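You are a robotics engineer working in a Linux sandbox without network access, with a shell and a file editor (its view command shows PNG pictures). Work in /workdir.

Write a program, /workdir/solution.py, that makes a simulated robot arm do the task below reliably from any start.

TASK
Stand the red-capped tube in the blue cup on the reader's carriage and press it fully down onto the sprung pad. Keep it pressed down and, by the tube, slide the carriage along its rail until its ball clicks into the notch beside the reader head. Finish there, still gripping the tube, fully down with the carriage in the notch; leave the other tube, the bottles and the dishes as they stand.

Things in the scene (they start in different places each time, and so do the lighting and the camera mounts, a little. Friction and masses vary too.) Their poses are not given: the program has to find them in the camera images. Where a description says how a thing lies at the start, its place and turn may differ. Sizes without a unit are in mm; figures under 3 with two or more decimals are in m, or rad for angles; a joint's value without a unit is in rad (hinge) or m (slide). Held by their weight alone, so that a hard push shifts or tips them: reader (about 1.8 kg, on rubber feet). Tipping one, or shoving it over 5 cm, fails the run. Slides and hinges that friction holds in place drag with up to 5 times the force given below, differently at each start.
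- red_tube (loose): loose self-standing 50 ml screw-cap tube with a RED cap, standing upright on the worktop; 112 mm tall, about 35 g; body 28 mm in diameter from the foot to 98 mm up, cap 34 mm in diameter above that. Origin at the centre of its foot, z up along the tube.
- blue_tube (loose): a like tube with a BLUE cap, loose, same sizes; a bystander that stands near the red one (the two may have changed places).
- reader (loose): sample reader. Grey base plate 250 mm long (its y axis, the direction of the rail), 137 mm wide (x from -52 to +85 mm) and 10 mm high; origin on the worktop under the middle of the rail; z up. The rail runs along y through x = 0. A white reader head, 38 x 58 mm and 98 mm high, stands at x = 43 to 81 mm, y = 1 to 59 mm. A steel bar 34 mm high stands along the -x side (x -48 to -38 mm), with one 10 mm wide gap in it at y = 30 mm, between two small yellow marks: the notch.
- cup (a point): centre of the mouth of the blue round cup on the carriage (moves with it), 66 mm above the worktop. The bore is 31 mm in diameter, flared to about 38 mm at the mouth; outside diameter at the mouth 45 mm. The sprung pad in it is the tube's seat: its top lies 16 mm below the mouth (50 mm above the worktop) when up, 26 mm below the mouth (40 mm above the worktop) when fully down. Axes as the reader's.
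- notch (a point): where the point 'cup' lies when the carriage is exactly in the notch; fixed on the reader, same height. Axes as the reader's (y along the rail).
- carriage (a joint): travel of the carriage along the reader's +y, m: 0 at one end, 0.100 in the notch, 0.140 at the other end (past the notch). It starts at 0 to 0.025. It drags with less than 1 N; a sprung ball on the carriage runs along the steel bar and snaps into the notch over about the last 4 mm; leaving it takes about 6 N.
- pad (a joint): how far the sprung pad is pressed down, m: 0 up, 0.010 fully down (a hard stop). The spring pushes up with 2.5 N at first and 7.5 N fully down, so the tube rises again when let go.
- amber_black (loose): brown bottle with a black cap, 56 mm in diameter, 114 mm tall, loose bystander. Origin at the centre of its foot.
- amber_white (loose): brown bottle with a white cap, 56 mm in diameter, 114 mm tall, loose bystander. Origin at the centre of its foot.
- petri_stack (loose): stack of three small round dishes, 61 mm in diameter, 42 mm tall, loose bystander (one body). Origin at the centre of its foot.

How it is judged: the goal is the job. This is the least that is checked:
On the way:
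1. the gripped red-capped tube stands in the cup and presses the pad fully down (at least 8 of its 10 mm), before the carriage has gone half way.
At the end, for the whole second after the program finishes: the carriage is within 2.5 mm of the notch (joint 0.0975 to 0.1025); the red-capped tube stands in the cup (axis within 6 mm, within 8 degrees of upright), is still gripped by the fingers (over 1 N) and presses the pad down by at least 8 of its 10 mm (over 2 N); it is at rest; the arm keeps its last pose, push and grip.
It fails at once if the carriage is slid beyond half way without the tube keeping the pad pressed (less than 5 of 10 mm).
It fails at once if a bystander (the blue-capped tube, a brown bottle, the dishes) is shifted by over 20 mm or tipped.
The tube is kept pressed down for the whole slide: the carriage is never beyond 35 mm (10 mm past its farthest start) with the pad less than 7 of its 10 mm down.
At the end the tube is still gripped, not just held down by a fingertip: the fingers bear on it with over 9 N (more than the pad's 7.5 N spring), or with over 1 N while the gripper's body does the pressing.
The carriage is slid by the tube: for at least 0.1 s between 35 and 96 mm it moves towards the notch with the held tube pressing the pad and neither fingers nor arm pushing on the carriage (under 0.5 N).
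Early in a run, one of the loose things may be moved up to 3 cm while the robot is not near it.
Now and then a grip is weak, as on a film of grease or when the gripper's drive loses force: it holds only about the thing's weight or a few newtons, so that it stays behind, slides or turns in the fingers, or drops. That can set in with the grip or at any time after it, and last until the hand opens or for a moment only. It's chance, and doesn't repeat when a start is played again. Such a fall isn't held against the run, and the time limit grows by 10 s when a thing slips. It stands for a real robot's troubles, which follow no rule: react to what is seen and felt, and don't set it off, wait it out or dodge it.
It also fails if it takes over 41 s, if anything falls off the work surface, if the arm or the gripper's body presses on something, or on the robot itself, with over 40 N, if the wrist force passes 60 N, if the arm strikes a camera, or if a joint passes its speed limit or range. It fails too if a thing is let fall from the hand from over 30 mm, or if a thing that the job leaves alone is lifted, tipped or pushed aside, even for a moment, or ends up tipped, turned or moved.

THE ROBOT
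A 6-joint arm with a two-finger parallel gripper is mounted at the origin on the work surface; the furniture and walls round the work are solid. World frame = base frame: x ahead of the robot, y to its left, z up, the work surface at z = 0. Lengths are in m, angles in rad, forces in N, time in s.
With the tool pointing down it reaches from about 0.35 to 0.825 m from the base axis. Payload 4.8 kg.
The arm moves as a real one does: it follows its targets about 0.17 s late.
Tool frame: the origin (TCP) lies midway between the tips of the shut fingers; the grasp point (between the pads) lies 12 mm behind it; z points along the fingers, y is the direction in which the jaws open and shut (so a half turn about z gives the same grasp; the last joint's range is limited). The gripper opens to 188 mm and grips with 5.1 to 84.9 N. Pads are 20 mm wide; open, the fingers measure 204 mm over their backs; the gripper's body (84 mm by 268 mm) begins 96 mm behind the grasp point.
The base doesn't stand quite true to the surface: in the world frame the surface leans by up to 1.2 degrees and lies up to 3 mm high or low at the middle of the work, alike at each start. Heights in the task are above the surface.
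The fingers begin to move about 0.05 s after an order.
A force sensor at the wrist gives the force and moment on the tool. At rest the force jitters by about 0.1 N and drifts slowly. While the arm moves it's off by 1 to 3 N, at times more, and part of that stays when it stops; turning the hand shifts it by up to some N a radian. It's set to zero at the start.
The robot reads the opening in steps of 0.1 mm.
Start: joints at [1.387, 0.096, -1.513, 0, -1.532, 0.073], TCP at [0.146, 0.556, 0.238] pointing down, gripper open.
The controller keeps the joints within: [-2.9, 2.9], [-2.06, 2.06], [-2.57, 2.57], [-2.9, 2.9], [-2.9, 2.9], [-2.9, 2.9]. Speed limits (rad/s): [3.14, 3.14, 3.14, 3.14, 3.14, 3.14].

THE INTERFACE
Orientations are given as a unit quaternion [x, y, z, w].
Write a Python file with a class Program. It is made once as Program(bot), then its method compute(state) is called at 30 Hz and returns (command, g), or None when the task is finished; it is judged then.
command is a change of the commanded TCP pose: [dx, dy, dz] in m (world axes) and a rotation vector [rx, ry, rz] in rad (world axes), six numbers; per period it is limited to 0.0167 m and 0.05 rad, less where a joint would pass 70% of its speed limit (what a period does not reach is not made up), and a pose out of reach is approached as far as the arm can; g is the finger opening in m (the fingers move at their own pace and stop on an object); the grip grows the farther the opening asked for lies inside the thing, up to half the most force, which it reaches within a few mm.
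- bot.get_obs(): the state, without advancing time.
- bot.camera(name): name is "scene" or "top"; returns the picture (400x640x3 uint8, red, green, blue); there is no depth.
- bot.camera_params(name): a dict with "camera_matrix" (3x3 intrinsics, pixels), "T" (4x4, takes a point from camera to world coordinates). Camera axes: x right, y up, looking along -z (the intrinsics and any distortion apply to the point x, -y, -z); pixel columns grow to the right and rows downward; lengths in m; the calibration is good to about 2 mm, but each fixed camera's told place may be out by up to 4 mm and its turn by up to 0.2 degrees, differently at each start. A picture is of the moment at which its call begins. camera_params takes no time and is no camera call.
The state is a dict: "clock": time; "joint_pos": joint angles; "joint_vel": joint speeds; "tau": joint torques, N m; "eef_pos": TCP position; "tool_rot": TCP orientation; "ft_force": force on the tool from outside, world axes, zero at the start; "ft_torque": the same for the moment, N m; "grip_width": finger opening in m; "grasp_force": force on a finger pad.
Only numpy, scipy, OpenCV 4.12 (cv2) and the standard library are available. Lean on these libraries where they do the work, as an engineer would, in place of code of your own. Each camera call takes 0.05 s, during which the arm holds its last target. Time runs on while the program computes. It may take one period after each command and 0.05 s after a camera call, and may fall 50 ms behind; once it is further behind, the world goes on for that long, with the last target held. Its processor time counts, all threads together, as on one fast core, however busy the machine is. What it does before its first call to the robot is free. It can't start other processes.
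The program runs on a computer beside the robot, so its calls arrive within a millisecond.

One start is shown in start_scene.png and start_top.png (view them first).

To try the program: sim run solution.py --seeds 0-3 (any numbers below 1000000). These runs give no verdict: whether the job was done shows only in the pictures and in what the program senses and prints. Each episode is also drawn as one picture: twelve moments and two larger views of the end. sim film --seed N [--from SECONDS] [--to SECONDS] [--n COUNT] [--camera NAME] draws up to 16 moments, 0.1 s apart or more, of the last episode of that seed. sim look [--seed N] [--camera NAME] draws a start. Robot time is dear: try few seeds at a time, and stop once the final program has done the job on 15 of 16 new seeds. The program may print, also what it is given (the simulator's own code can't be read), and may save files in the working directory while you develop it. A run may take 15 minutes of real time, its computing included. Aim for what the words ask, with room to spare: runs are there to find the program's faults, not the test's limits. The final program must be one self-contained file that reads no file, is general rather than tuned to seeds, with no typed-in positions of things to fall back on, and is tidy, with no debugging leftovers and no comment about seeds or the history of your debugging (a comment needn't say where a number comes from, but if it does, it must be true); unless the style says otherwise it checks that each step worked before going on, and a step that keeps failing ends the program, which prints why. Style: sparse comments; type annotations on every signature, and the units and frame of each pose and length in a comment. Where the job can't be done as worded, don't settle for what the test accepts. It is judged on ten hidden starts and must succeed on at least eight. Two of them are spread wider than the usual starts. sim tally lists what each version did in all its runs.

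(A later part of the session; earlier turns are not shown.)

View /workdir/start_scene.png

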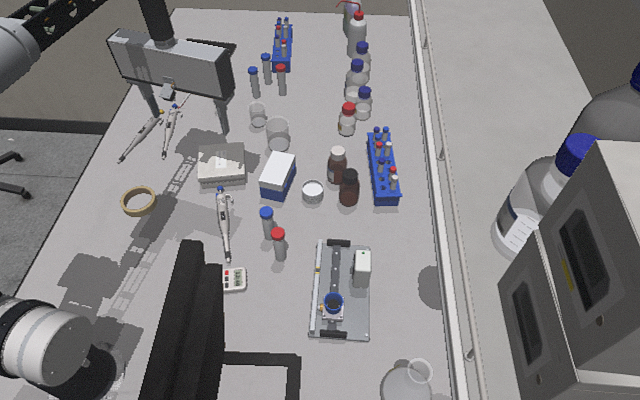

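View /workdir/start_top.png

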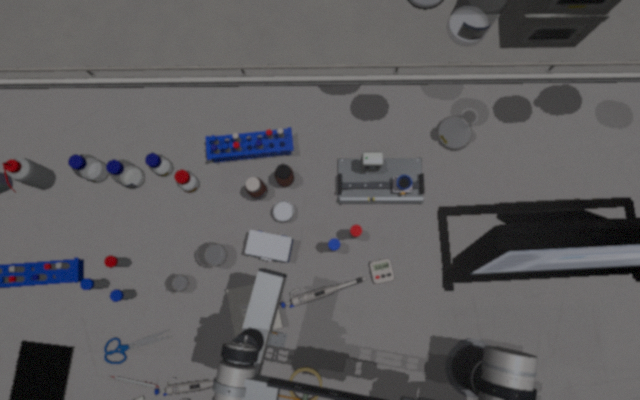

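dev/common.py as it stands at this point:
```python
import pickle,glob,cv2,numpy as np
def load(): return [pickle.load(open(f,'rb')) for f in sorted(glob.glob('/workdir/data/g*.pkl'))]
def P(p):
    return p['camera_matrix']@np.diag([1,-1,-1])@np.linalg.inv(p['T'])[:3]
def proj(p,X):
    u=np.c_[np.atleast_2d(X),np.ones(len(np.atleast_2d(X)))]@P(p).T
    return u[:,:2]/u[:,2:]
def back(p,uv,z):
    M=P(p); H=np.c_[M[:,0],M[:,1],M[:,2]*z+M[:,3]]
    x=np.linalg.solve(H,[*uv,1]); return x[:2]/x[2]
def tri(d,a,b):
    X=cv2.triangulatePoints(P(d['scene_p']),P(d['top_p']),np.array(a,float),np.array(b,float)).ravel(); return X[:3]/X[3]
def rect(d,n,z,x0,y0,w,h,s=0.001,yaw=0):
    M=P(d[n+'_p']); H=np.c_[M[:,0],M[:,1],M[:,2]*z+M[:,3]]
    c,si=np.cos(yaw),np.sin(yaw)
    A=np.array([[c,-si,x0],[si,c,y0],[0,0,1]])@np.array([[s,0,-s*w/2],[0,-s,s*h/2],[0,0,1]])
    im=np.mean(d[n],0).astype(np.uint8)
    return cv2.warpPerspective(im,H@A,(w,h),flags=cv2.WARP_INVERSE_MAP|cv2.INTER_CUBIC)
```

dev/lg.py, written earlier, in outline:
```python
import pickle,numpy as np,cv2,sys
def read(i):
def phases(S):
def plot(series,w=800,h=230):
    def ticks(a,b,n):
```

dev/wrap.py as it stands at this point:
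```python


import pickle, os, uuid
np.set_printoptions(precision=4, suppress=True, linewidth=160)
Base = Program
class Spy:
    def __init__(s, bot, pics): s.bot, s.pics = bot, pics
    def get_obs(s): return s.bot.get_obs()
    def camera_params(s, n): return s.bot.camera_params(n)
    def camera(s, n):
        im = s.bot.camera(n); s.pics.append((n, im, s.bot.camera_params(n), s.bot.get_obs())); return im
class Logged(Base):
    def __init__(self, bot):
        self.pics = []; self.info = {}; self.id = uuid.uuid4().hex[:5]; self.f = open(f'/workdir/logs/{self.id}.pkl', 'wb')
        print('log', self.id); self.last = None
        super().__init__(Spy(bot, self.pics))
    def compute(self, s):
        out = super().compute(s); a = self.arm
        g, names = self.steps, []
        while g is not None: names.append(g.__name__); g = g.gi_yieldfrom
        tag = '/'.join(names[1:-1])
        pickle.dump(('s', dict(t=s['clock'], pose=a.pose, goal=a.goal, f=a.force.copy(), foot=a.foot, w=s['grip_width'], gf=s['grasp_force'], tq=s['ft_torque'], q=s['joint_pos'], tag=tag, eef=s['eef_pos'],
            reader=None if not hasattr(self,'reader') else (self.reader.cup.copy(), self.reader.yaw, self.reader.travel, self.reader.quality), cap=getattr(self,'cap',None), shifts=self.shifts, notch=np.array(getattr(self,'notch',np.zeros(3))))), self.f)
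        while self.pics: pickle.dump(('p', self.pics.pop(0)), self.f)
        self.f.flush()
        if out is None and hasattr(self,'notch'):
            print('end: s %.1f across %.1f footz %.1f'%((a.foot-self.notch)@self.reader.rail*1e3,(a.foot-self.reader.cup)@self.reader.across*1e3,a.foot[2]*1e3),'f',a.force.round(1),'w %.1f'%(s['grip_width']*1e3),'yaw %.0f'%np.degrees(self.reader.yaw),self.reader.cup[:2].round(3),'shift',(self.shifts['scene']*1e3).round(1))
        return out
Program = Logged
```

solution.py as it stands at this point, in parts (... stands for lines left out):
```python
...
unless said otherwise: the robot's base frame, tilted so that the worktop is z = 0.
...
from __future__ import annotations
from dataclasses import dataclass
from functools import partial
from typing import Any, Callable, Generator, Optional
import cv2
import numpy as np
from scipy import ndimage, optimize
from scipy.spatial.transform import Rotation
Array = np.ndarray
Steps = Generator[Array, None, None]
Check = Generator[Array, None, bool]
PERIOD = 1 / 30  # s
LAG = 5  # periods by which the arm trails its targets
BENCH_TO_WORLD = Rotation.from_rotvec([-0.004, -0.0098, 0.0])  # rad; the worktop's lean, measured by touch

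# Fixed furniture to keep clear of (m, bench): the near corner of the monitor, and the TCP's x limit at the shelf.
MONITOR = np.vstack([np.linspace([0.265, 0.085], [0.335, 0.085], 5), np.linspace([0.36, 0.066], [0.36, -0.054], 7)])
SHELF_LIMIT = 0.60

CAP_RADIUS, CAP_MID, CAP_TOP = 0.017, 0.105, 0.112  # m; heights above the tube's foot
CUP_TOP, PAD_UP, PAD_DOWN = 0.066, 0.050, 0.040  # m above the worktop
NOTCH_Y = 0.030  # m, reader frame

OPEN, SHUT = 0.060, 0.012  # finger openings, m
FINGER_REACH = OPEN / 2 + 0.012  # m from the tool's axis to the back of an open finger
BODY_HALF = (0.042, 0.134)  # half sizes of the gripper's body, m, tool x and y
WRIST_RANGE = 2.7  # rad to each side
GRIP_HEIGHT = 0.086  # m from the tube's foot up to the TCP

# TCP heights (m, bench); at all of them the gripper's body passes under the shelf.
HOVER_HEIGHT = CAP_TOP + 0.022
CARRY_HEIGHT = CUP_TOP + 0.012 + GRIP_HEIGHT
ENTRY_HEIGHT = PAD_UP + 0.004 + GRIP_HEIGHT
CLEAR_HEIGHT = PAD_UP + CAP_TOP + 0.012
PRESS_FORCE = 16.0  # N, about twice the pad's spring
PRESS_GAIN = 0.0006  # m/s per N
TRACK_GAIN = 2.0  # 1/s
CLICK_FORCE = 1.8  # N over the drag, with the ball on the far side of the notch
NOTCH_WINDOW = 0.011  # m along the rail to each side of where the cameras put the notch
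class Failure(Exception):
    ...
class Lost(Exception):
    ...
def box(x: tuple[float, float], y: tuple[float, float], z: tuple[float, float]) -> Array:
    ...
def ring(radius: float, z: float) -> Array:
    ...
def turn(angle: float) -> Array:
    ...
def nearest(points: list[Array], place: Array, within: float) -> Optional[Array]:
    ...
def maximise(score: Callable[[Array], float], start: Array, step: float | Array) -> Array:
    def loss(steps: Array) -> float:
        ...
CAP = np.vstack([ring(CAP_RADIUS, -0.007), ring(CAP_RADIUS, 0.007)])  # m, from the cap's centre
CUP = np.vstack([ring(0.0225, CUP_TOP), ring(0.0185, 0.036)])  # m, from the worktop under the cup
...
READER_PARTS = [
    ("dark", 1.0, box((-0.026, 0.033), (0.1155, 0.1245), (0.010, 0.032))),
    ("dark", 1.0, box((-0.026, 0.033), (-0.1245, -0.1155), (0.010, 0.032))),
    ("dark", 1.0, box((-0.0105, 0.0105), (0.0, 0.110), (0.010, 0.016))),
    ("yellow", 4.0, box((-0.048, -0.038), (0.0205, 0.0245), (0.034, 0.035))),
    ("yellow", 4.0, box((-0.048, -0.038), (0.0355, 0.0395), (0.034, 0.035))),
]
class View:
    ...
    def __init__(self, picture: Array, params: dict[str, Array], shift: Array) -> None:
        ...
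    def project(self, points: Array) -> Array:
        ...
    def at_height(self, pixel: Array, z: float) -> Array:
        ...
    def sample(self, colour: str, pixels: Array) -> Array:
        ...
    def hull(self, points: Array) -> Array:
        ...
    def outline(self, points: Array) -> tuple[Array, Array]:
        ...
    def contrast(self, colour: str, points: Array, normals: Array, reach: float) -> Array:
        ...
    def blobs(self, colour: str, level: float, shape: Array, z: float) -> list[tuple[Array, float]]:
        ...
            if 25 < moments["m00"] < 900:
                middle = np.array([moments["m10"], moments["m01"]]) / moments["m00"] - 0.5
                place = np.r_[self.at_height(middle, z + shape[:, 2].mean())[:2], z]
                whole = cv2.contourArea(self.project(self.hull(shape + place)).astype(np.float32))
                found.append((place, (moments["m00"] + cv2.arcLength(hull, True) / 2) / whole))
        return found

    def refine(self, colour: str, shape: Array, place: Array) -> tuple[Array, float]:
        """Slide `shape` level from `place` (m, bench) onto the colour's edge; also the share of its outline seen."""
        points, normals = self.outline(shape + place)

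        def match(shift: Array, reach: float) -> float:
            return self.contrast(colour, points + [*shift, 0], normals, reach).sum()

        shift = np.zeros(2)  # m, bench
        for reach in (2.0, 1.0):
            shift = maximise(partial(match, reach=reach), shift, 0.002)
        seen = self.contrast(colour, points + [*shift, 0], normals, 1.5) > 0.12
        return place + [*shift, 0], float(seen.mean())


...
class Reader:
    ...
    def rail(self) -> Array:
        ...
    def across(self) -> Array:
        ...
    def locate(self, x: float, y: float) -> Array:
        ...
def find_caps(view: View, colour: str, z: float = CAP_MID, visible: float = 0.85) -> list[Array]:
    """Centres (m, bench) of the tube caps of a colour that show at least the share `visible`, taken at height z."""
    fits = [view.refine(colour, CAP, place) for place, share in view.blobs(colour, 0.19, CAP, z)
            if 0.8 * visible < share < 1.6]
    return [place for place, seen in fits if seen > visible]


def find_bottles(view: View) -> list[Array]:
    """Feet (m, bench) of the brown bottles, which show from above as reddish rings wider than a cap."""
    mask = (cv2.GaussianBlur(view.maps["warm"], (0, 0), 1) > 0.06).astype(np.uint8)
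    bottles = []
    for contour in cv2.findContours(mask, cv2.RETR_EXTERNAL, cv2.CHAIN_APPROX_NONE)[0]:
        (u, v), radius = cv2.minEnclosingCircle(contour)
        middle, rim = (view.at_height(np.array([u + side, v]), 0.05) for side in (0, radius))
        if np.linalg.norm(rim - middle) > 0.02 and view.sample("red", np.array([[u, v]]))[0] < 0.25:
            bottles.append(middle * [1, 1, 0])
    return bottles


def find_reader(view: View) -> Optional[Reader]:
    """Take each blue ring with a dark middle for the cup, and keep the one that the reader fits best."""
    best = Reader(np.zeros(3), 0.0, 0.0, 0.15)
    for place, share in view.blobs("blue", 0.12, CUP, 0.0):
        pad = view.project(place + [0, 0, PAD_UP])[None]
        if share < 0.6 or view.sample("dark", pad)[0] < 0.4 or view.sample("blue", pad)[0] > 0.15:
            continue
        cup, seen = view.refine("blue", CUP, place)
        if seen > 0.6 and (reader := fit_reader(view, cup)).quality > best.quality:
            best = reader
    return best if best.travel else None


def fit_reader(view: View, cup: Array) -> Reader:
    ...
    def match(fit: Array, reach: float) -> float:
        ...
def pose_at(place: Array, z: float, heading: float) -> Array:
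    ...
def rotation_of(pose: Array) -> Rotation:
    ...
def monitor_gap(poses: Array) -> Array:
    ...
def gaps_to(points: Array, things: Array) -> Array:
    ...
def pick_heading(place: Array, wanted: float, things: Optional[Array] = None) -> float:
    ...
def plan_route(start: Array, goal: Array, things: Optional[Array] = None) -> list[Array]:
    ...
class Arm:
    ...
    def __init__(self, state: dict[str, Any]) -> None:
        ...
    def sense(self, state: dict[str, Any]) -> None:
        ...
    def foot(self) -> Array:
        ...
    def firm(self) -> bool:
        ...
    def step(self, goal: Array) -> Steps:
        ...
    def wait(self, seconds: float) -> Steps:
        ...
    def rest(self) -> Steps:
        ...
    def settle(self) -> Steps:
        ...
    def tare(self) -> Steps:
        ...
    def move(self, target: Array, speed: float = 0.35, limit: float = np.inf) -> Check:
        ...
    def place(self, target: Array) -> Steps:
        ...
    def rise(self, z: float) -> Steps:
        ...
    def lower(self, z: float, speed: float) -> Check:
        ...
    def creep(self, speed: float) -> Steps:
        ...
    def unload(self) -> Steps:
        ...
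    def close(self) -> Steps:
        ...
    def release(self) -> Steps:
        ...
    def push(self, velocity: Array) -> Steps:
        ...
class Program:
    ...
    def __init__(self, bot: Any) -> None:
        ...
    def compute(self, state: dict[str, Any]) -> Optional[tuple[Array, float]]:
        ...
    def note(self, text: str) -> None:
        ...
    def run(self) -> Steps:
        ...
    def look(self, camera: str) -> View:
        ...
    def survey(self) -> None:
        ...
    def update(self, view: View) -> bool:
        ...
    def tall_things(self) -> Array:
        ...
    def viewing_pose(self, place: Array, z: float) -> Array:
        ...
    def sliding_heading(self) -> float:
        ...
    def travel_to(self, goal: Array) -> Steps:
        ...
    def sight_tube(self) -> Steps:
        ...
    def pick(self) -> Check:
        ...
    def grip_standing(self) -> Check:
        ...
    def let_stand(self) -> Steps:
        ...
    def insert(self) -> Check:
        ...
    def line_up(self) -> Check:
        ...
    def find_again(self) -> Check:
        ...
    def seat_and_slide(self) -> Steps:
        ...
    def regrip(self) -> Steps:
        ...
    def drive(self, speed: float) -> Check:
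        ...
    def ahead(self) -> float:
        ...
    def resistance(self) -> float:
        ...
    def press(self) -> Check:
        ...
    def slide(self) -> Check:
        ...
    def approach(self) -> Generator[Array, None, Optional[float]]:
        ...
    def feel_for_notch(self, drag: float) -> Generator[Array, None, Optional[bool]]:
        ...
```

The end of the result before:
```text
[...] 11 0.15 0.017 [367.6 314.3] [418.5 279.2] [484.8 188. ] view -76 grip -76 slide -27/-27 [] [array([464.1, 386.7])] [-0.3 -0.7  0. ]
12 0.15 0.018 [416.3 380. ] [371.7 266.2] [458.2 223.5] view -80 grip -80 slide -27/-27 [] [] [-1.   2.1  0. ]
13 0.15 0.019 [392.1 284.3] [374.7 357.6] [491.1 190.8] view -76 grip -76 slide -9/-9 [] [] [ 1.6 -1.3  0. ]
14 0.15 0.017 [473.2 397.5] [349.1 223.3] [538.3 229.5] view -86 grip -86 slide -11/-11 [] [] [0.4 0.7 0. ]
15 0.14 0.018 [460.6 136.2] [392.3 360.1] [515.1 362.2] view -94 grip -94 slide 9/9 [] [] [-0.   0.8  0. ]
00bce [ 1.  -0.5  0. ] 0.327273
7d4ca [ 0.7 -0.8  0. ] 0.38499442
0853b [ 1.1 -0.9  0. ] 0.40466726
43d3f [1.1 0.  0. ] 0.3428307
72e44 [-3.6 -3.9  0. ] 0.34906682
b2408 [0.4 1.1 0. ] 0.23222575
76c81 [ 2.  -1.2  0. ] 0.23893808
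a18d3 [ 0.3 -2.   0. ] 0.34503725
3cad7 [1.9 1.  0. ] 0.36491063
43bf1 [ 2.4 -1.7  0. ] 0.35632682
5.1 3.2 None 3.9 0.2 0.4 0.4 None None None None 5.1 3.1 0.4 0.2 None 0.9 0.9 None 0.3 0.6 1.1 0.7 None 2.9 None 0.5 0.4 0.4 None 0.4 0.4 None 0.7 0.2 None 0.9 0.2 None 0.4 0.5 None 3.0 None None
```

```bash
cd /workdir; cat > dev/off2.py <<'E'
import sys,time; sys.path.insert(0,'/workdir')
from common import load
from solution import *
np.set_printoptions(precision=1,suppress=True)
class Bot:
    def __init__(s,d): s.d=d
    def get_obs(s): return s.d['s']
    def camera(s,n): return s.d[n][0]
    def camera_params(s,n): return s.d[n+'_p']
T=[]
for d in load():
    p=Program(Bot(d)); p.survey(); v=p.look('scene'); im=d['scene'][0].copy(); u=v.project(p.cap).round().astype(int)
    m=np.zeros(im.shape[:2],np.uint8); cv2.fillConvexPoly(m,(v.project(v.hull(CAP*.96+p.cap))*16).round().astype(np.int32),1,8,4); ys,xs=np.nonzero(m)
    for b in [b for b in p.bottles if b[0]>.2]:
        w=v.project(b+[0,0,.03]).round().astype(int); i2=im.copy(); i2[ys+w[1]-u[1],xs+w[0]-u[0]]=im[ys,xs]; v2=View(i2,d['scene_p'],p.shifts['scene'])
        t=v2.at_height(v.project(p.cap)+w-u,.105); c=nearest(find_caps(v2,'red',visible=.7),t,.03)
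        bl=[(round(s,2),round(v2.refine('red',CAP,q)[1],2)) for q,s in v2.blobs('red',.19,CAP,.105) if np.linalg.norm(q-t)<.03]
        print(b[:2]*1e3,'None' if c is None else '%.1f'%(np.linalg.norm(c-t)*1e3),bl)
E
python3 dev/off2.py
```

```text
[496.6 600.6] 5.1 [(1.55, 1.0)]
[562.3 523.5] 2.9 [(1.4, 1.0)]
[ 560.1 1314.8] None [(2.88, 0.5)]
[473.4 634.7] 3.8 [(1.52, 0.79)]
[508.9 521.1] 0.4 [(1.34, 1.0)]
[495.3 637.4] 0.2 [(1.43, 1.0)]
[538.3 538.9] 0.5 [(1.24, 1.0)]
[ 552.3 1308.8] None [(2.6, 0.53)]
[482.6 636.6] None [(1.84, 0.57)]
[546.9 566.1] None [(1.7, 0.59)]
[ 557.  1311.6] None [(3.45, 0.5)]
[471.6 609.6] 5.1 [(1.47, 1.0)]
[557.1 526. ] 3.1 [(1.36, 1.0)]
[546.8 614.5] 0.4 [(1.23, 1.0)]
[549. 511.] 0.2 [(1.09, 1.0)]
[ 564.1 1321.1] None [(2.23, 0.56)]
[524.1 644.6] 0.2 [(1.34, 1.0)]
[536.1 557.8] 1.0 [(1.21, 1.0)]
[ 554.2 1316.1] None [(2.36, 0.59)]
[523.3 511.7] 0.3 [(1.12, 1.0)]
[532.8 594.5] 0.6 [(1.22, 1.0)]
[491.2 612.2] 1.3 [(1.24, 1.0)]
[531.8 502.3] 0.7 [(1.1, 1.0)]
[ 556.6 1314.1] None [(2.32, 0.56)]
[485.  670.3] 1.0 [(1.34, 1.0)]
[ 525.6 1313.6] None [(2.42, 0.53)]
[557.5 540.6] 0.6 [(1.15, 1.0)]
[425.3 446.7] 0.4 [(1.05, 1.0)]
[531.9 595.5] 0.5 [(1.17, 1.0)]
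[ 565.4 1316.7] None [(2.27, 0.56)]
[495.9 507.4] 0.6 [(1.21, 1.0)]
[491.6 607.3] 0.5 [(1.31, 1.0)]
[ 551.5 1315. ] None [(2.47, 0.56)]
[482.6 638.5] 0.7 [(1.21, 1.0)]
[548.5 547.7] 0.3 [(1.08, 1.0)]
[ 556.8 1317.1] None [(2.01, 0.59)]
[502.  633.2] 0.8 [(1.4, 1.0)]
[543.4 538.1] 0.4 [(1.24, 1.0)]
[ 555.9 1320.4] None [(2.57, 0.56)]
[527.9 609.3] 0.7 [(1.13, 1.0)]
[551.9 535.2] 0.4 [(1.02, 1.0)]
[ 553.3 1320.7] None [(2.21, 0.56)]
[381.4 453. ] 3.1 [(1.6, 0.86)]
[539.9 618.5] None [(1.75, 0.57)]
[ 555.9 1322. ] None [(3.26, 0.53)]
```

```bash
cd /workdir; python3 - <<'E'
s=open('solution.py').read()
s=s.replace('''    def refine(self, colour: str, shape: Array, place: Array) -> tuple[Array, float]:
        """Slide `shape` level from `place` (m, bench) onto the colour's edge; also the share of its outline seen."""''','''    def refine(self, colour: str, shape: Array, place: Array) -> tuple[Array, Array]:
        """Slide `shape` level from `place` (m, bench) onto the colour's edge; also the contrast round its outline."""''')
s=s.replace('''        seen = self.contrast(colour, points + [*shift, 0], normals, 1.5) > 0.12
        return place + [*shift, 0], float(seen.mean())
''','''        return place + [*shift, 0], self.contrast(colour, points + [*shift, 0], normals, 1.5)
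''')
s=s.replace('''    fits = [view.refine(colour, CAP, place) for place, share in view.blobs(colour, 0.19, CAP, z)
            if 0.8 * visible < share < 1.6]
    return [place for place, seen in fits if seen > visible]
''','''    # The low level finds a cap in shadow; the high one parts a cap from a brown bottle behind it.
    fits = [view.refine(colour, CAP, place) for level in (0.19, 0.3)
            for place, share in view.blobs(colour, level, CAP, z) if 0.8 * visible < share < 1.6]
    caps = []
    for index in np.argsort([-contrast.mean() for _, contrast in fits]):
        place, contrast = fits[index]
        if np.mean(contrast > EDGE_CONTRAST) > visible and nearest(caps, place, CAP_RADIUS) is None:
            caps.append(place)
    return caps
''')
s=s.replace('''        cup, seen = view.refine("blue", CUP, place)
        if seen > 0.6 and''','''        cup, contrast = view.refine("blue", CUP, place)
        if np.mean(contrast > EDGE_CONTRAST) > 0.6 and''')
s=s.replace('''NOTCH_Y = 0.030  # m, reader frame
''','''NOTCH_Y = 0.030  # m, reader frame
EDGE_CONTRAST = 0.12
''')
open('solution.py','w').write(s)
s=open('dev/off2.py').read()
s=s.replace("if b[0]>.2","if b[0]>.2 and b[1]<1").replace(",round(v2.refine('red',CAP,q)[1],2))",",)").replace("print(b[:2]*1e3,","print(").replace(",bl)",",end=' ')")
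open('dev/off2.py','w').write(s)
s=open('dev/wrap.py').read()
s=s.replace("        tag = '/'.join(names[1:-1])","        tag = '/'.join(names[1:-1])")
open('dev/wrap.py','w').write(s)
E
python3 dev/off2.py; python3 dev/off.py | head -26 | cut -c1-100; cat solution.py dev/wrap.py > dev/exp.py; sim run dev/exp.py --seeds 10-17 | grep -v drawn
```

```text
5.0 2.9 3.8 0.4 0.3 0.4 None None 5.1 3.1 0.4 0.1 0.2 1.0 0.4 0.7 1.3 0.8 0.9 0.5 0.4 0.4 0.6 0.5 0.7 0.2 0.8 0.4 0.6 0.4 3.1 None 0 0.26 0.017 [384.2 187.4] [359.3 343.8] [525.  188.5] view -74 grip -74 slide -14/-14 [] [] [ 2.4 -
1 0.26 0.016 [364.1 244. ] [407.8 188.8] [453.9 295.6] view -71 grip -71 slide 38/38 [] [] [-2.   1.
2 0.25 0.018 [428.6 279.4] [382.6 341.5] [558.5 154.2] view -80 grip -80 slide 13/13 [] [] [ 0.1 -1.
3 0.26 0.018 [477.7 132. ] [415.8 302.9] [532.1 251.7] view -95 grip -95 slide -0/-0 [] [] [-1.6 -0.
4 0.26 0.013 [385.3 180.2] [343.4 355. ] [522.3 278.7] view -74 grip -74 slide -10/-10 [] [] [-0.7  
5 0.26 0.014 [466.3 374.2] [385.7 250.1] [523.2 206.9] view -86 grip -86 slide -14/-14 [] [] [ 2.3 -
6 0.24 0.011 [353.5 322.6] [371.2 189.5] [465.1 330.9] view -72 grip -72 slide 0/0 [] [] [-0.  -1.8 
7 0.14 0.009 [302.2 337. ] [370.7 205.9] [477.  196.5] view -71 grip -71 slide -14/-14 [] [] [ 1.4 -
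8 0.17 0.014 [423.1 342.8] [336.8 327.5] [565.4 210. ] view -83 grip -83 slide 7/7 [] [] [-2.3 -0.5 
9 0.21 0.014 [447.4 302.8] [374.5 309.1] [549.9 189.2] view -84 grip -60 slide -7/-7 [] [] [-0.3 -1.
10 0.20 0.014 [339.6 354. ] [358.1 259.1] [478.6 199.8] view -73 grip -73 slide 14/14 [] [array([374
11 0.16 0.011 [367.6 314.3] [418.5 279.2] [484.8 188. ] view -76 grip -76 slide -27/-27 [] [array([4
12 0.20 0.014 [416.3 380. ] [371.7 266.2] [458.2 223.5] view -80 grip -80 slide -27/-27 [] [] [-1.  
13 0.19 0.014 [392.1 284.3] [374.7 357.6] [491.1 190.8] view -76 grip -76 slide -9/-9 [] [] [ 1.6 -1
14 0.19 0.010 [473.2 397.5] [349.1 223.3] [538.3 229.5] view -86 grip -86 slide -11/-11 [] [] [0.3 0
15 0.17 0.014 [460.6 136.2] [392.2 360.1] [515.1 362.2] view -94 grip -94 slide 9/9 [] [] [-0.   0.8
00bce [ 1.  -0.5  0. ] 0.327273
7d4ca [ 0.7 -0.8  0. ] 0.38499442
0853b [ 1.1 -0.9  0. ] 0.40466726
43d3f [1.1 0.  0. ] 0.3428307
72e44 [-3.6 -3.9  0. ] 0.34906682
b2408 [0.4 1.1 0. ] 0.23222575
76c81 [ 2.  -1.2  0. ] 0.23893808
a18d3 [ 0.3 -2.   0. ] 0.34503725
3cad7 [1.9 1.  0. ] 0.36491063
43bf1 [ 2.4 -1.7  0. ] 0.35632682
seed 10: ran (19.27 s, 0.4 s of it while the program computed)
  peaks (forces smoothed over 0.04 s; joint_speed as a share of its limit): {'wrist_N': 20.35, 'joint_speed': 0.43}
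  printed:
    log 66691
    18.0 s: done, the carriage is in the notch with the pad pressed
    end: s 1.0 across -3.7 footz 40.2 f [-0.2 -1.  15.9] w 31.6 yaw -7 [0.536 0.197] shift [-0.3 -2.   0. ]
seed 11: ran (20.93 s, 0.35 s of it while the program computed)
  peaks (forces smoothed over 0.04 s; joint_speed as a share of its limit): {'wrist_N': 20.77, 'joint_speed': 0.42}
  printed:
    log 6e35c
    19.6 s: done, the carriage is in the notch with the pad pressed
    end: s 3.3 across 0.4 footz 38.9 f [ 1.3  0.3 16. ] w 31.5 yaw -27 [0.485 0.187] shift [-0.2 -0.8  0. ]
seed 12: ran (18.66 s, 0.51 s of it while the program computed)
  peaks (forces smoothed over 0.04 s; joint_speed as a share of its limit): {'wrist_N': 21.79, 'joint_speed': 0.43}
  printed:
    log 47c5d
    17.4 s: done, the carriage is in the notch with the pad pressed
    end: s 1.4 across -1.2 footz 40.0 f [-0.4 -0.5 15.4] w 31.8 yaw -27 [0.457 0.226] shift [-0.9  2.1  0. ]
seed 13: ran (18.51 s, 0.34 s of it while the program computed)
  peaks (forces smoothed over 0.04 s; joint_speed as a share of its limit): {'wrist_N': 21.62, 'joint_speed': 0.43}
  printed:
    log 70795
    17.2 s: done, the carriage is in the notch with the pad pressed
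    end: s 1.7 across -1.7 footz 41.4 f [ 0.9  1.3 16.1] w 31.6 yaw -9 [0.507 0.169] shift [ 1.6 -1.3  0. ]
seed 14: ran (18.58 s, 0.32 s of it while the program computed)
  peaks (forces smoothed over 0.04 s; joint_speed as a share of its limit): {'wrist_N': 21.7, 'joint_speed': 0.43}
  printed:
    log e96cf
    17.3 s: done, the carriage is in the notch with the pad pressed
    end: s -4.2 across -1.2 footz 39.8 f [ 0.2  0.3 16.6] w 31.4 yaw -11 [0.524 0.235] shift [0.2 0.7 0. ]
seed 15: ran (20.06 s, 0.38 s of it while the program computed)
  peaks (forces smoothed over 0.04 s; joint_speed as a share of its limit): {'wrist_N': 19.16, 'joint_speed': 0.45}
  printed:
    log 40b2b
    18.8 s: done, the carriage is in the notch with the pad pressed
    end: s 0.2 across -2.8 footz 39.8 f [ 1.   0.6 17.3] w 31.8 yaw 9 [0.515 0.363] shift [-0.2  0.8  0. ]
seed 16: ran (18.37 s, 0.28 s of it while the program computed)
  peaks (forces smoothed over 0.04 s; joint_speed as a share of its limit): {'wrist_N': 22.14, 'joint_speed': 0.43}
  printed:
    log 79916
    17.1 s: done, the carriage is in the notch with the pad pressed
    end: s 1.8 across -1.7 footz 40.3 f [ 0.2 -0.5 16.5] w 31.6 yaw -22 [0.508 0.258] shift [-2.4 -3.4  0. ]
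seed 17: ran (18.42 s, 0.28 s of it while the program computed)
  peaks (forces smoothed over 0.04 s; joint_speed as a share of its limit): {'wrist_N': 19.91, 'joint_speed': 0.43}
  printed:
    log bedc2
    17.1 s: done, the carriage is in the notch with the pad pressed
    end: s -1.2 across -0.5 footz 39.2 f [ 0.6 -0.2 16.8] w 31.6 yaw 1 [0.543 0.258] shift [-1.4 -0.6  0. ]
8 run
```

```bash
cd /workdir; cat >> dev/off2.py <<'E'
        if c is None or np.linalg.norm(c-t)>.0025:
            sl=np.s_[w[1]-18:w[1]+18,w[0]-18:w[0]+18]; T.append(np.vstack([i2[sl][...,::-1]]+[cv2.cvtColor((v2.maps[k][sl]*400).clip(0,255).astype(np.uint8),cv2.COLOR_GRAY2BGR) for k in('warm','red')]))
if T: cv2.imwrite('pics/z2.png',cv2.resize(np.hstack(T),None,fx=5,fy=5,interpolation=0))
E
python3 dev/off2.py; python3 - <<'E'
import sys; sys.path.insert(0,'dev')
from lg import *
ids='66691 6e35c 47c5d 70795 e96cf 40b2b 79916 bedc2'.split()
ims=[slideplot(read(i)[0],480) for i in ids]
cv2.imwrite('pics/z1.png',np.vstack([np.hstack(ims[:4]),np.hstack(ims[4:])]))
phases(read('6e35c')[0])
E
```

View /workdir/pics/z2.png

View /workdir/pics/z1.png

```text
5.0 2.9 3.8 0.4 0.3 0.4 None None 5.1 3.1 0.4 0.1 0.2 1.0 0.4 0.7 1.3 0.8 0.9 0.5 0.4 0.4 0.6 0.5 0.7 0.2 0.8 0.4 0.6 0.4 3.1 None 0.00 pick/sight_tube/travel_to [147.9 556.6 236.1] [75.2  0.2  0.8] f [0. 0. 0.] w 188.1 gf 0
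2.45 pick/sight_tube/travel_to/settle [364.4 320.9 141.7] [-72.4   0.1   0.2] f [ 3.5 -3.5  0.5] w 60.0 gf 0
2.78 pick/sight_tube/travel_to [368.1 313.9 137.7] [-76.1  -0.    0.3] f [0.2 0.1 0.5] w 60.0 gf 0
3.10 pick/sight_tube/travel_to/settle [367.9 309.7 135.4] [-75.8  -0.1   0.2] f [0.1 0.1 0.8] w 60.0 gf 0
3.50 pick/travel_to [373.6 290.2 133.4] [-76.3  -0.3   0. ] f [-0.   0.6  0.2] w 60.0 gf 0
4.35 pick/travel_to/settle [373.1 292.1 133.2] [-49.9   0.    0.1] f [ 0.7 -0.2 -0.1] w 60.0 gf 0
4.68 pick/place [373.  292.4 133.2] [-46.3   0.1   0.1] f [0.3 0.1 0.1] w 60.0 gf 0
4.78 pick/place/settle [372.7 292.8 133.2] [-46.3   0.1   0.1] f [0.3 0.2 0.1] w 60.0 gf 0
4.98 pick/place [373.  294.8 134.8] [-46.1   0.2  -0. ] f [-0.  -0.1  0.1] w 60.0 gf 0
5.08 pick/place/settle [373.1 295.2 135.3] [-46.2   0.3  -0.1] f [-0.3  0.2  0.3] w 60.0 gf 0
5.28 pick/lower/tare [373.6 294.4 134.5] [-46.2   0.1  -0.1] f [0.3 0.2 0.1] w 60.0 gf 0
5.38 pick/lower [373.5 293.9 134.3] [-46.2  -0.   -0.1] f [ 0.1 -0.   0.1] w 60.0 gf 0
6.72 pick/grip_standing/close [373.9 292.6  85.8] [-46.3  -0.2  -0. ] f [ 0.1  0.2 -0.1] w 60.0 gf 0
7.15 pick/grip_standing/creep [373.9 292.7  85.6] [-46.3  -0.2  -0. ] f [0.1 0.5 0.2] w 31.5 gf 42
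7.42 pick/grip_standing [374.1 292.6  85.4] [-46.3  -0.2  -0. ] f [-0.1  0.3  7.8] w 31.5 gf 42
7.62 pick/rise [374.5 292.7  85.3] [-46.3  -0.2  -0.1] f [-1.1 -0.8 13.8] w 31.5 gf 42
8.35 insert/line_up/travel_to [374.4 291.5 150.7] [-46.4  -0.3   0. ] f [-0.3 -0.6  0.1] w 31.5 gf 42
9.62 insert/line_up/travel_to/settle [484.7 217.  163.8] [-87.   -0.   -0.1] f [ 1.5 -3.7 -0. ] w 31.5 gf 42
9.98 insert/line_up/place [500.6 216.9 163.5] [-89.9  -0.    0.1] f [-0.1  0.2  0.1] w 31.5 gf 42
10.60 insert/line_up/place/settle [491.7 197.4 163.9] [-89.9  -0.1   0.2] f [ 0.6 -0.5 -0.2] w 31.5 gf 42
10.97 insert/lower/tare [487.9 188.6 164. ] [-90.   -0.1   0.3] f [ 0.7 -0.3 -0.1] w 31.5 gf 42
11.07 insert/lower [488.2 188.7 163.9] [-90.   -0.1   0.2] f [-0.  -0.3  0.1] w 31.5 gf 42
12.17 seat_and_slide [488.5 189.  140.5] [-90.   -0.1   0.1] f [-1.5  0.6  2.2] w 31.5 gf 42
13.73 seat_and_slide/press/tare [488.1 189.  138.8] [-26.4  -0.1   0.3] f [-0.9 -1.4 -0. ] w 31.5 gf 42
13.83 seat_and_slide/press [488.  189.2 138.7] [-26.4  -0.1   0.3] f [-0.1 -0.1  0. ] w 31.5 gf 42
14.80 seat_and_slide/press/drive/push [490.  190.  126.8] [-26.4   0.1   0.1] f [0.1 1.2 7.2] w 31.5 gf 42
15.40 seat_and_slide/slide/approach/drive/push [490.2 189.9 125.1] [-26.6   0.1  -0. ] f [-0.3  0.7 15.3] w 31.5 gf 42
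17.57 seat_and_slide/slide/feel_for_notch/drive/push [524.5 262.3 125. ] [-26.5   0.   -0. ] f [ 0.5 -0.4 15.7] w 31.5 gf 42
19.63  [529.4 275.5 124.9] [-26.3   0.    0. ] f [ 1.3  0.3 16. ] w 31.5 gf 42
```

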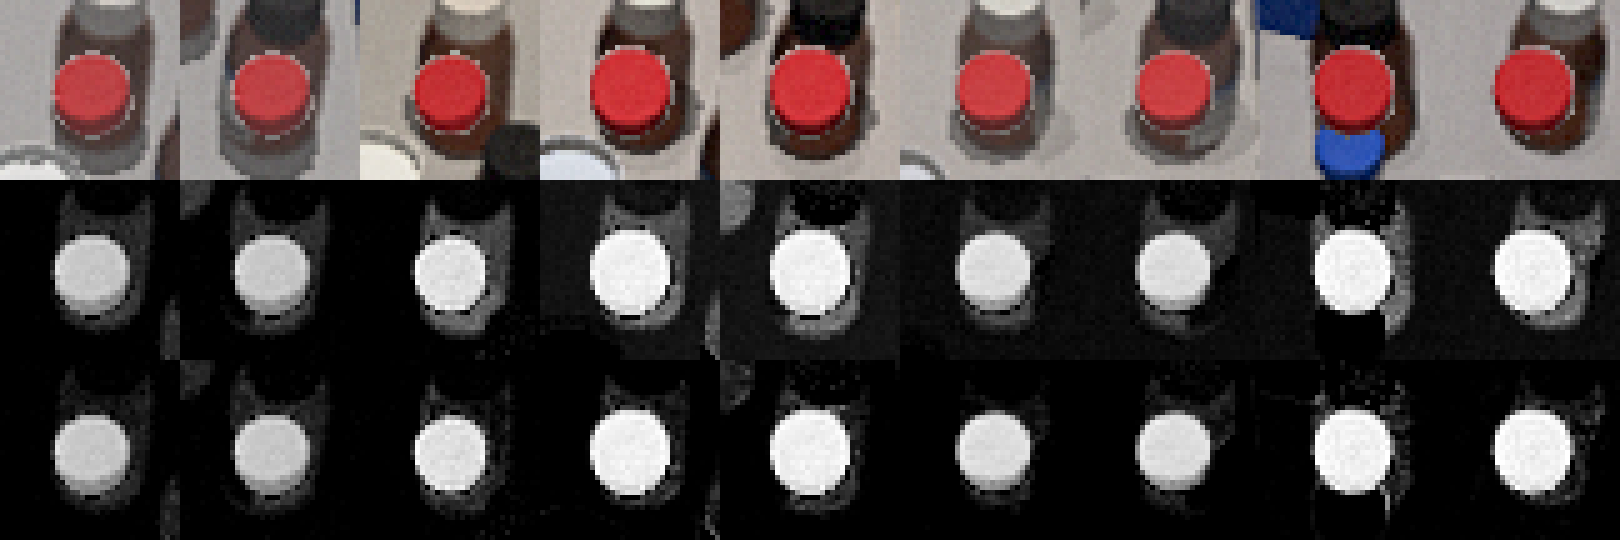

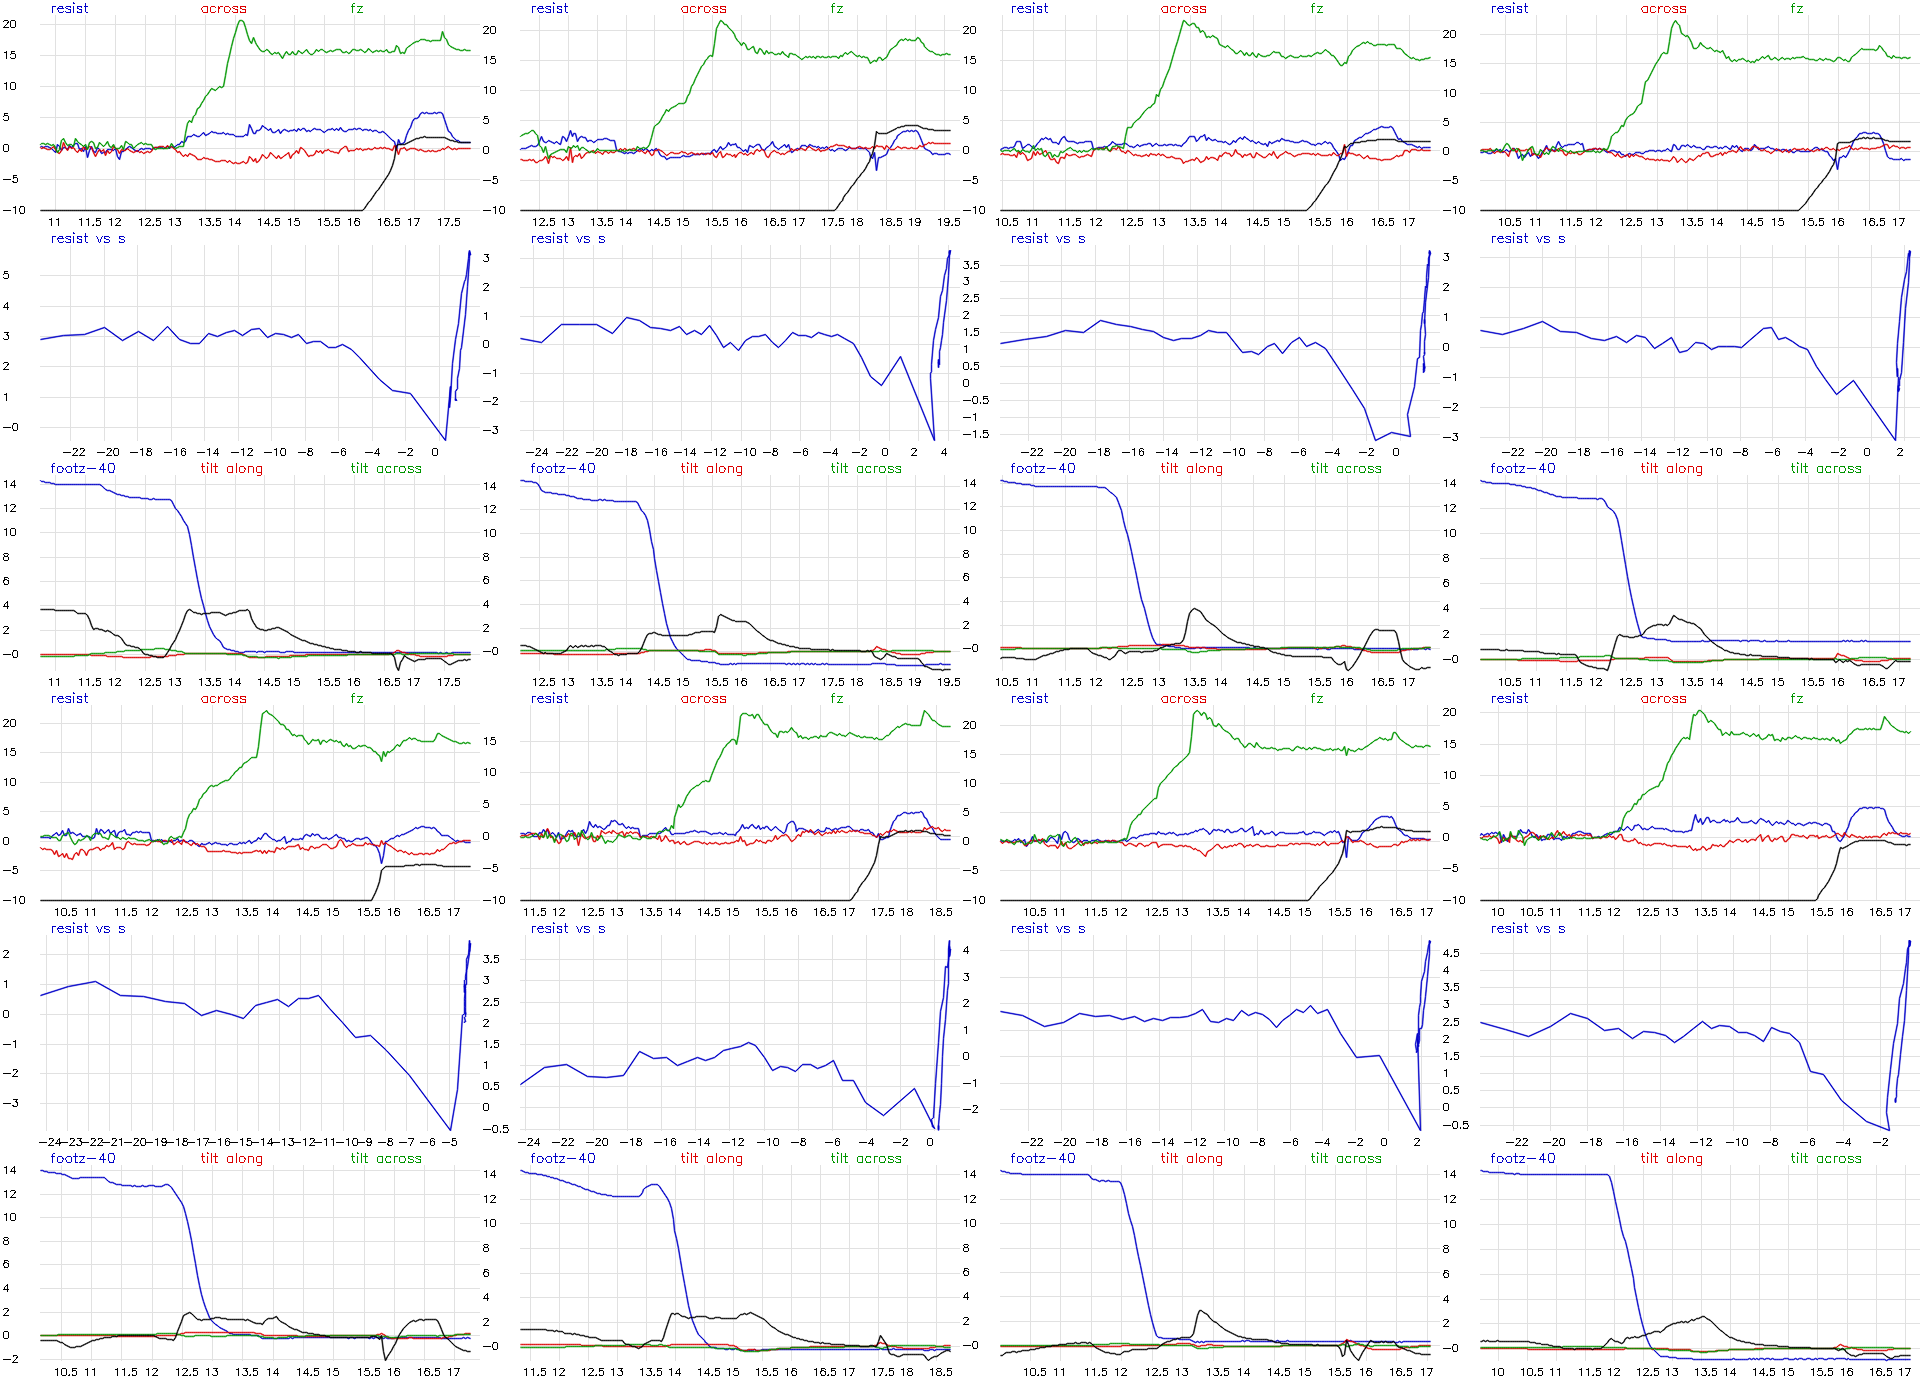

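```bash
cd /workdir; python3 - <<'E'
s=open('solution.py').read()
a=s.index("    # The low level finds"); b=s.index("def find_bottles")
s=s[:a]+'''    fits = [view.refine(colour, CAP, place) for place, share in view.blobs(colour, 0.19, CAP, z)
            if 0.8 * visible < share < 1.6]
    return [place for place, seen in fits if seen > visible]


'''+s[b:]
s=s.replace('''    def refine(self, colour: str, shape: Array, place: Array) -> tuple[Array, Array]:
        """Slide `shape` level from `place` (m, bench) onto the colour's edge; also the contrast round its outline."""''','''    def refine(self, colour: str, shape: Array, place: Array) -> tuple[Array, float]:
        """Slide `shape` level from `place` (m, bench) onto the colour's edge; also the share of its outline seen."""''')
s=s.replace('''        return place + [*shift, 0], self.contrast(colour, points + [*shift, 0], normals, 1.5)
''','''        seen = self.contrast(colour, points + [*shift, 0], normals, 1.5) > 0.12
        return place + [*shift, 0], float(seen.mean())
''')
s=s.replace('''        cup, contrast = view.refine("blue", CUP, place)
        if np.mean(contrast > EDGE_CONTRAST) > 0.6 and''','''        cup, seen = view.refine("blue", CUP, place)
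        if seen > 0.6 and''').replace("EDGE_CONTRAST = 0.12\n","")
open('solution.py','w').write(s)
E
cat > dev/faults.py <<'E'
class Program(Logged):
    t0=None; done=False
    def tag(self):
        g,n=self.steps,[]
        while g is not None: n.append(g.__name__); g=g.gi_yieldfrom
        return '/'.join(n)
    def compute(self,s):
        out=super().compute(s)
        if out is None or self.done: return out
        tag=self.tag(); t=s['clock']; c,g=out
        if self.t0 is None and {'behind':'pick/rise' in tag,'slide':'approach' in tag and self.ahead()<.04,'press':'press/move' in tag,
              'cupdrop':'insert/lower/tare' in tag,'weaklift':'pick/rise' in tag and self.arm.pose[2]>.1}.get(FAULT): self.t0=t; print('fault at',t)
        if self.t0 is not None:
            if FAULT=='behind':
                g=0.037; self.done=t>self.t0+.65
            elif FAULT=='cupdrop':
                g=0.037; self.done=t>self.t0+.3
            elif 'release' in tag: self.done=True
            else: g=WEAK
        return c,g
    def line_up(self):
        ok=yield from super().line_up()
        if FAULT=='rim' and not self.done:
            self.done=True; yield from self.arm.place(self.arm.goal+[.009,.006,0,0,0,0])
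        return ok
    def grip_standing(self):
        if FAULT=='high' and not self.done:
            self.done=True; yield from self.arm.rise(self.arm.goal[2]+.009); yield from self.arm.rest()
        return (yield from super().grip_standing())
    def feel_for_notch(self,drag):
        if FAULT in('skip','high') and not getattr(self,'skipped',0): self.skipped=1; drag+=5
        return (yield from super().feel_for_notch(drag))
E
cat > dev/f.sh <<'E'
(cat solution.py dev/wrap.py; echo "FAULT='$1'; WEAK=${3:-0.0335}"; cat dev/faults.py) > dev/f_$1.py; echo "## $1"; sim run dev/f_$1.py --seeds $2 | grep -v '^1 run'
E
bash dev/f.sh behind 18; bash dev/f.sh rim 19; bash dev/f.sh slide 20 0.0333; bash dev/f.sh high 21; bash dev/f.sh cupdrop 22
```

```text
## behind
seed 18: ran (25.93 s, 0.32 s of it while the program computed)
  peaks (forces smoothed over 0.04 s; joint_speed as a share of its limit): {'wrist_N': 22.86, 'joint_speed': 0.43}
  printed:
    log f43e7
    fault at 5.9083
    6.6 s: the grip weakened in the lift
    6.8 s: the tube left the fingers
    24.6 s: done, the carriage is in the notch with the pad pressed
    end: s 2.7 across -4.2 footz 39.7 f [-0.  -1.2 15. ] w 31.6 yaw -1 [0.452 0.229] shift [-0.6  2.1  0. ]
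seed 18 drawn, picture: /workdir/pics/film_37_18.png
## rim
seed 19: ran (32.13 s, 0.4 s of it while the program computed)
  peaks (forces smoothed over 0.04 s; joint_speed as a share of its limit): {'wrist_N': 25.1, 'joint_speed': 0.43}
  printed:
    log 67db0
    10.5 s: the tube did not enter the cup
    30.8 s: done, the carriage is in the notch with the pad pressed
    end: s -1.3 across 0.3 footz 38.9 f [ 0.9 -1.6 16. ] w 31.8 yaw -11 [0.455 0.26 ] shift [3.3 2.8 0. ]
seed 19 drawn, picture: /workdir/pics/film_38_19.png
## slide
seed 20: ran (25.27 s, 0.13 s of it while the program computed)
  peaks (forces smoothed over 0.04 s; joint_speed as a share of its limit): {'wrist_N': 19.08, 'joint_speed': 0.44}
  printed:
    log a3bca
    11.5 s: the grip did not bring the pad to its stop
    13.4 s: the grip did not bring the pad to its stop
    16.3 s: the grip did not bring the pad to its stop
    fault at 21.3667
    21.5 s: the tube slid up between the fingers
    24.0 s: giving up, the grip does not keep the pad pressed
    end: s -28.0 across -3.8 footz 49.9 f [ 0.1 -0.1 -0.8] w 31.7 yaw -16 [0.52  0.279] shift [-0.4 -2.4  0. ]
seed 20 drawn, picture: /workdir/pics/film_39_20.png
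## high
seed 21: ran (27.42 s, 0.16 s of it while the program computed)
  peaks (forces smoothed over 0.04 s; joint_speed as a share of its limit): {'wrist_N': 22.29, 'joint_speed': 0.43}
  printed:
    log 86fb2
    10.5 s: the tube has slid down in the fingers
    20.6 s: the ball did not stay in the notch
    26.1 s: done, the carriage is in the notch with the pad pressed
    end: s -2.9 across -2.2 footz 39.9 f [-0.8  2.1 16.9] w 31.4 yaw -0 [0.572 0.217] shift [ 1.7 -0.9  0. ]
seed 21 drawn, picture: /workdir/pics/film_40_21.png
## cupdrop
seed 22: ran (15.37 s, 0.34 s of it while the program computed)
  peaks (forces smoothed over 0.04 s; joint_speed as a share of its limit): {'wrist_N': 13.15, 'joint_speed': 0.37}
  printed:
    log e7fef
    fault at 10.025
    10.6 s: the tube left the fingers
    13.7 s: giving up, the tube no longer stands upright on the worktop or in the cup
seed 22 drawn, picture: /workdir/pics/film_41_22.png
```

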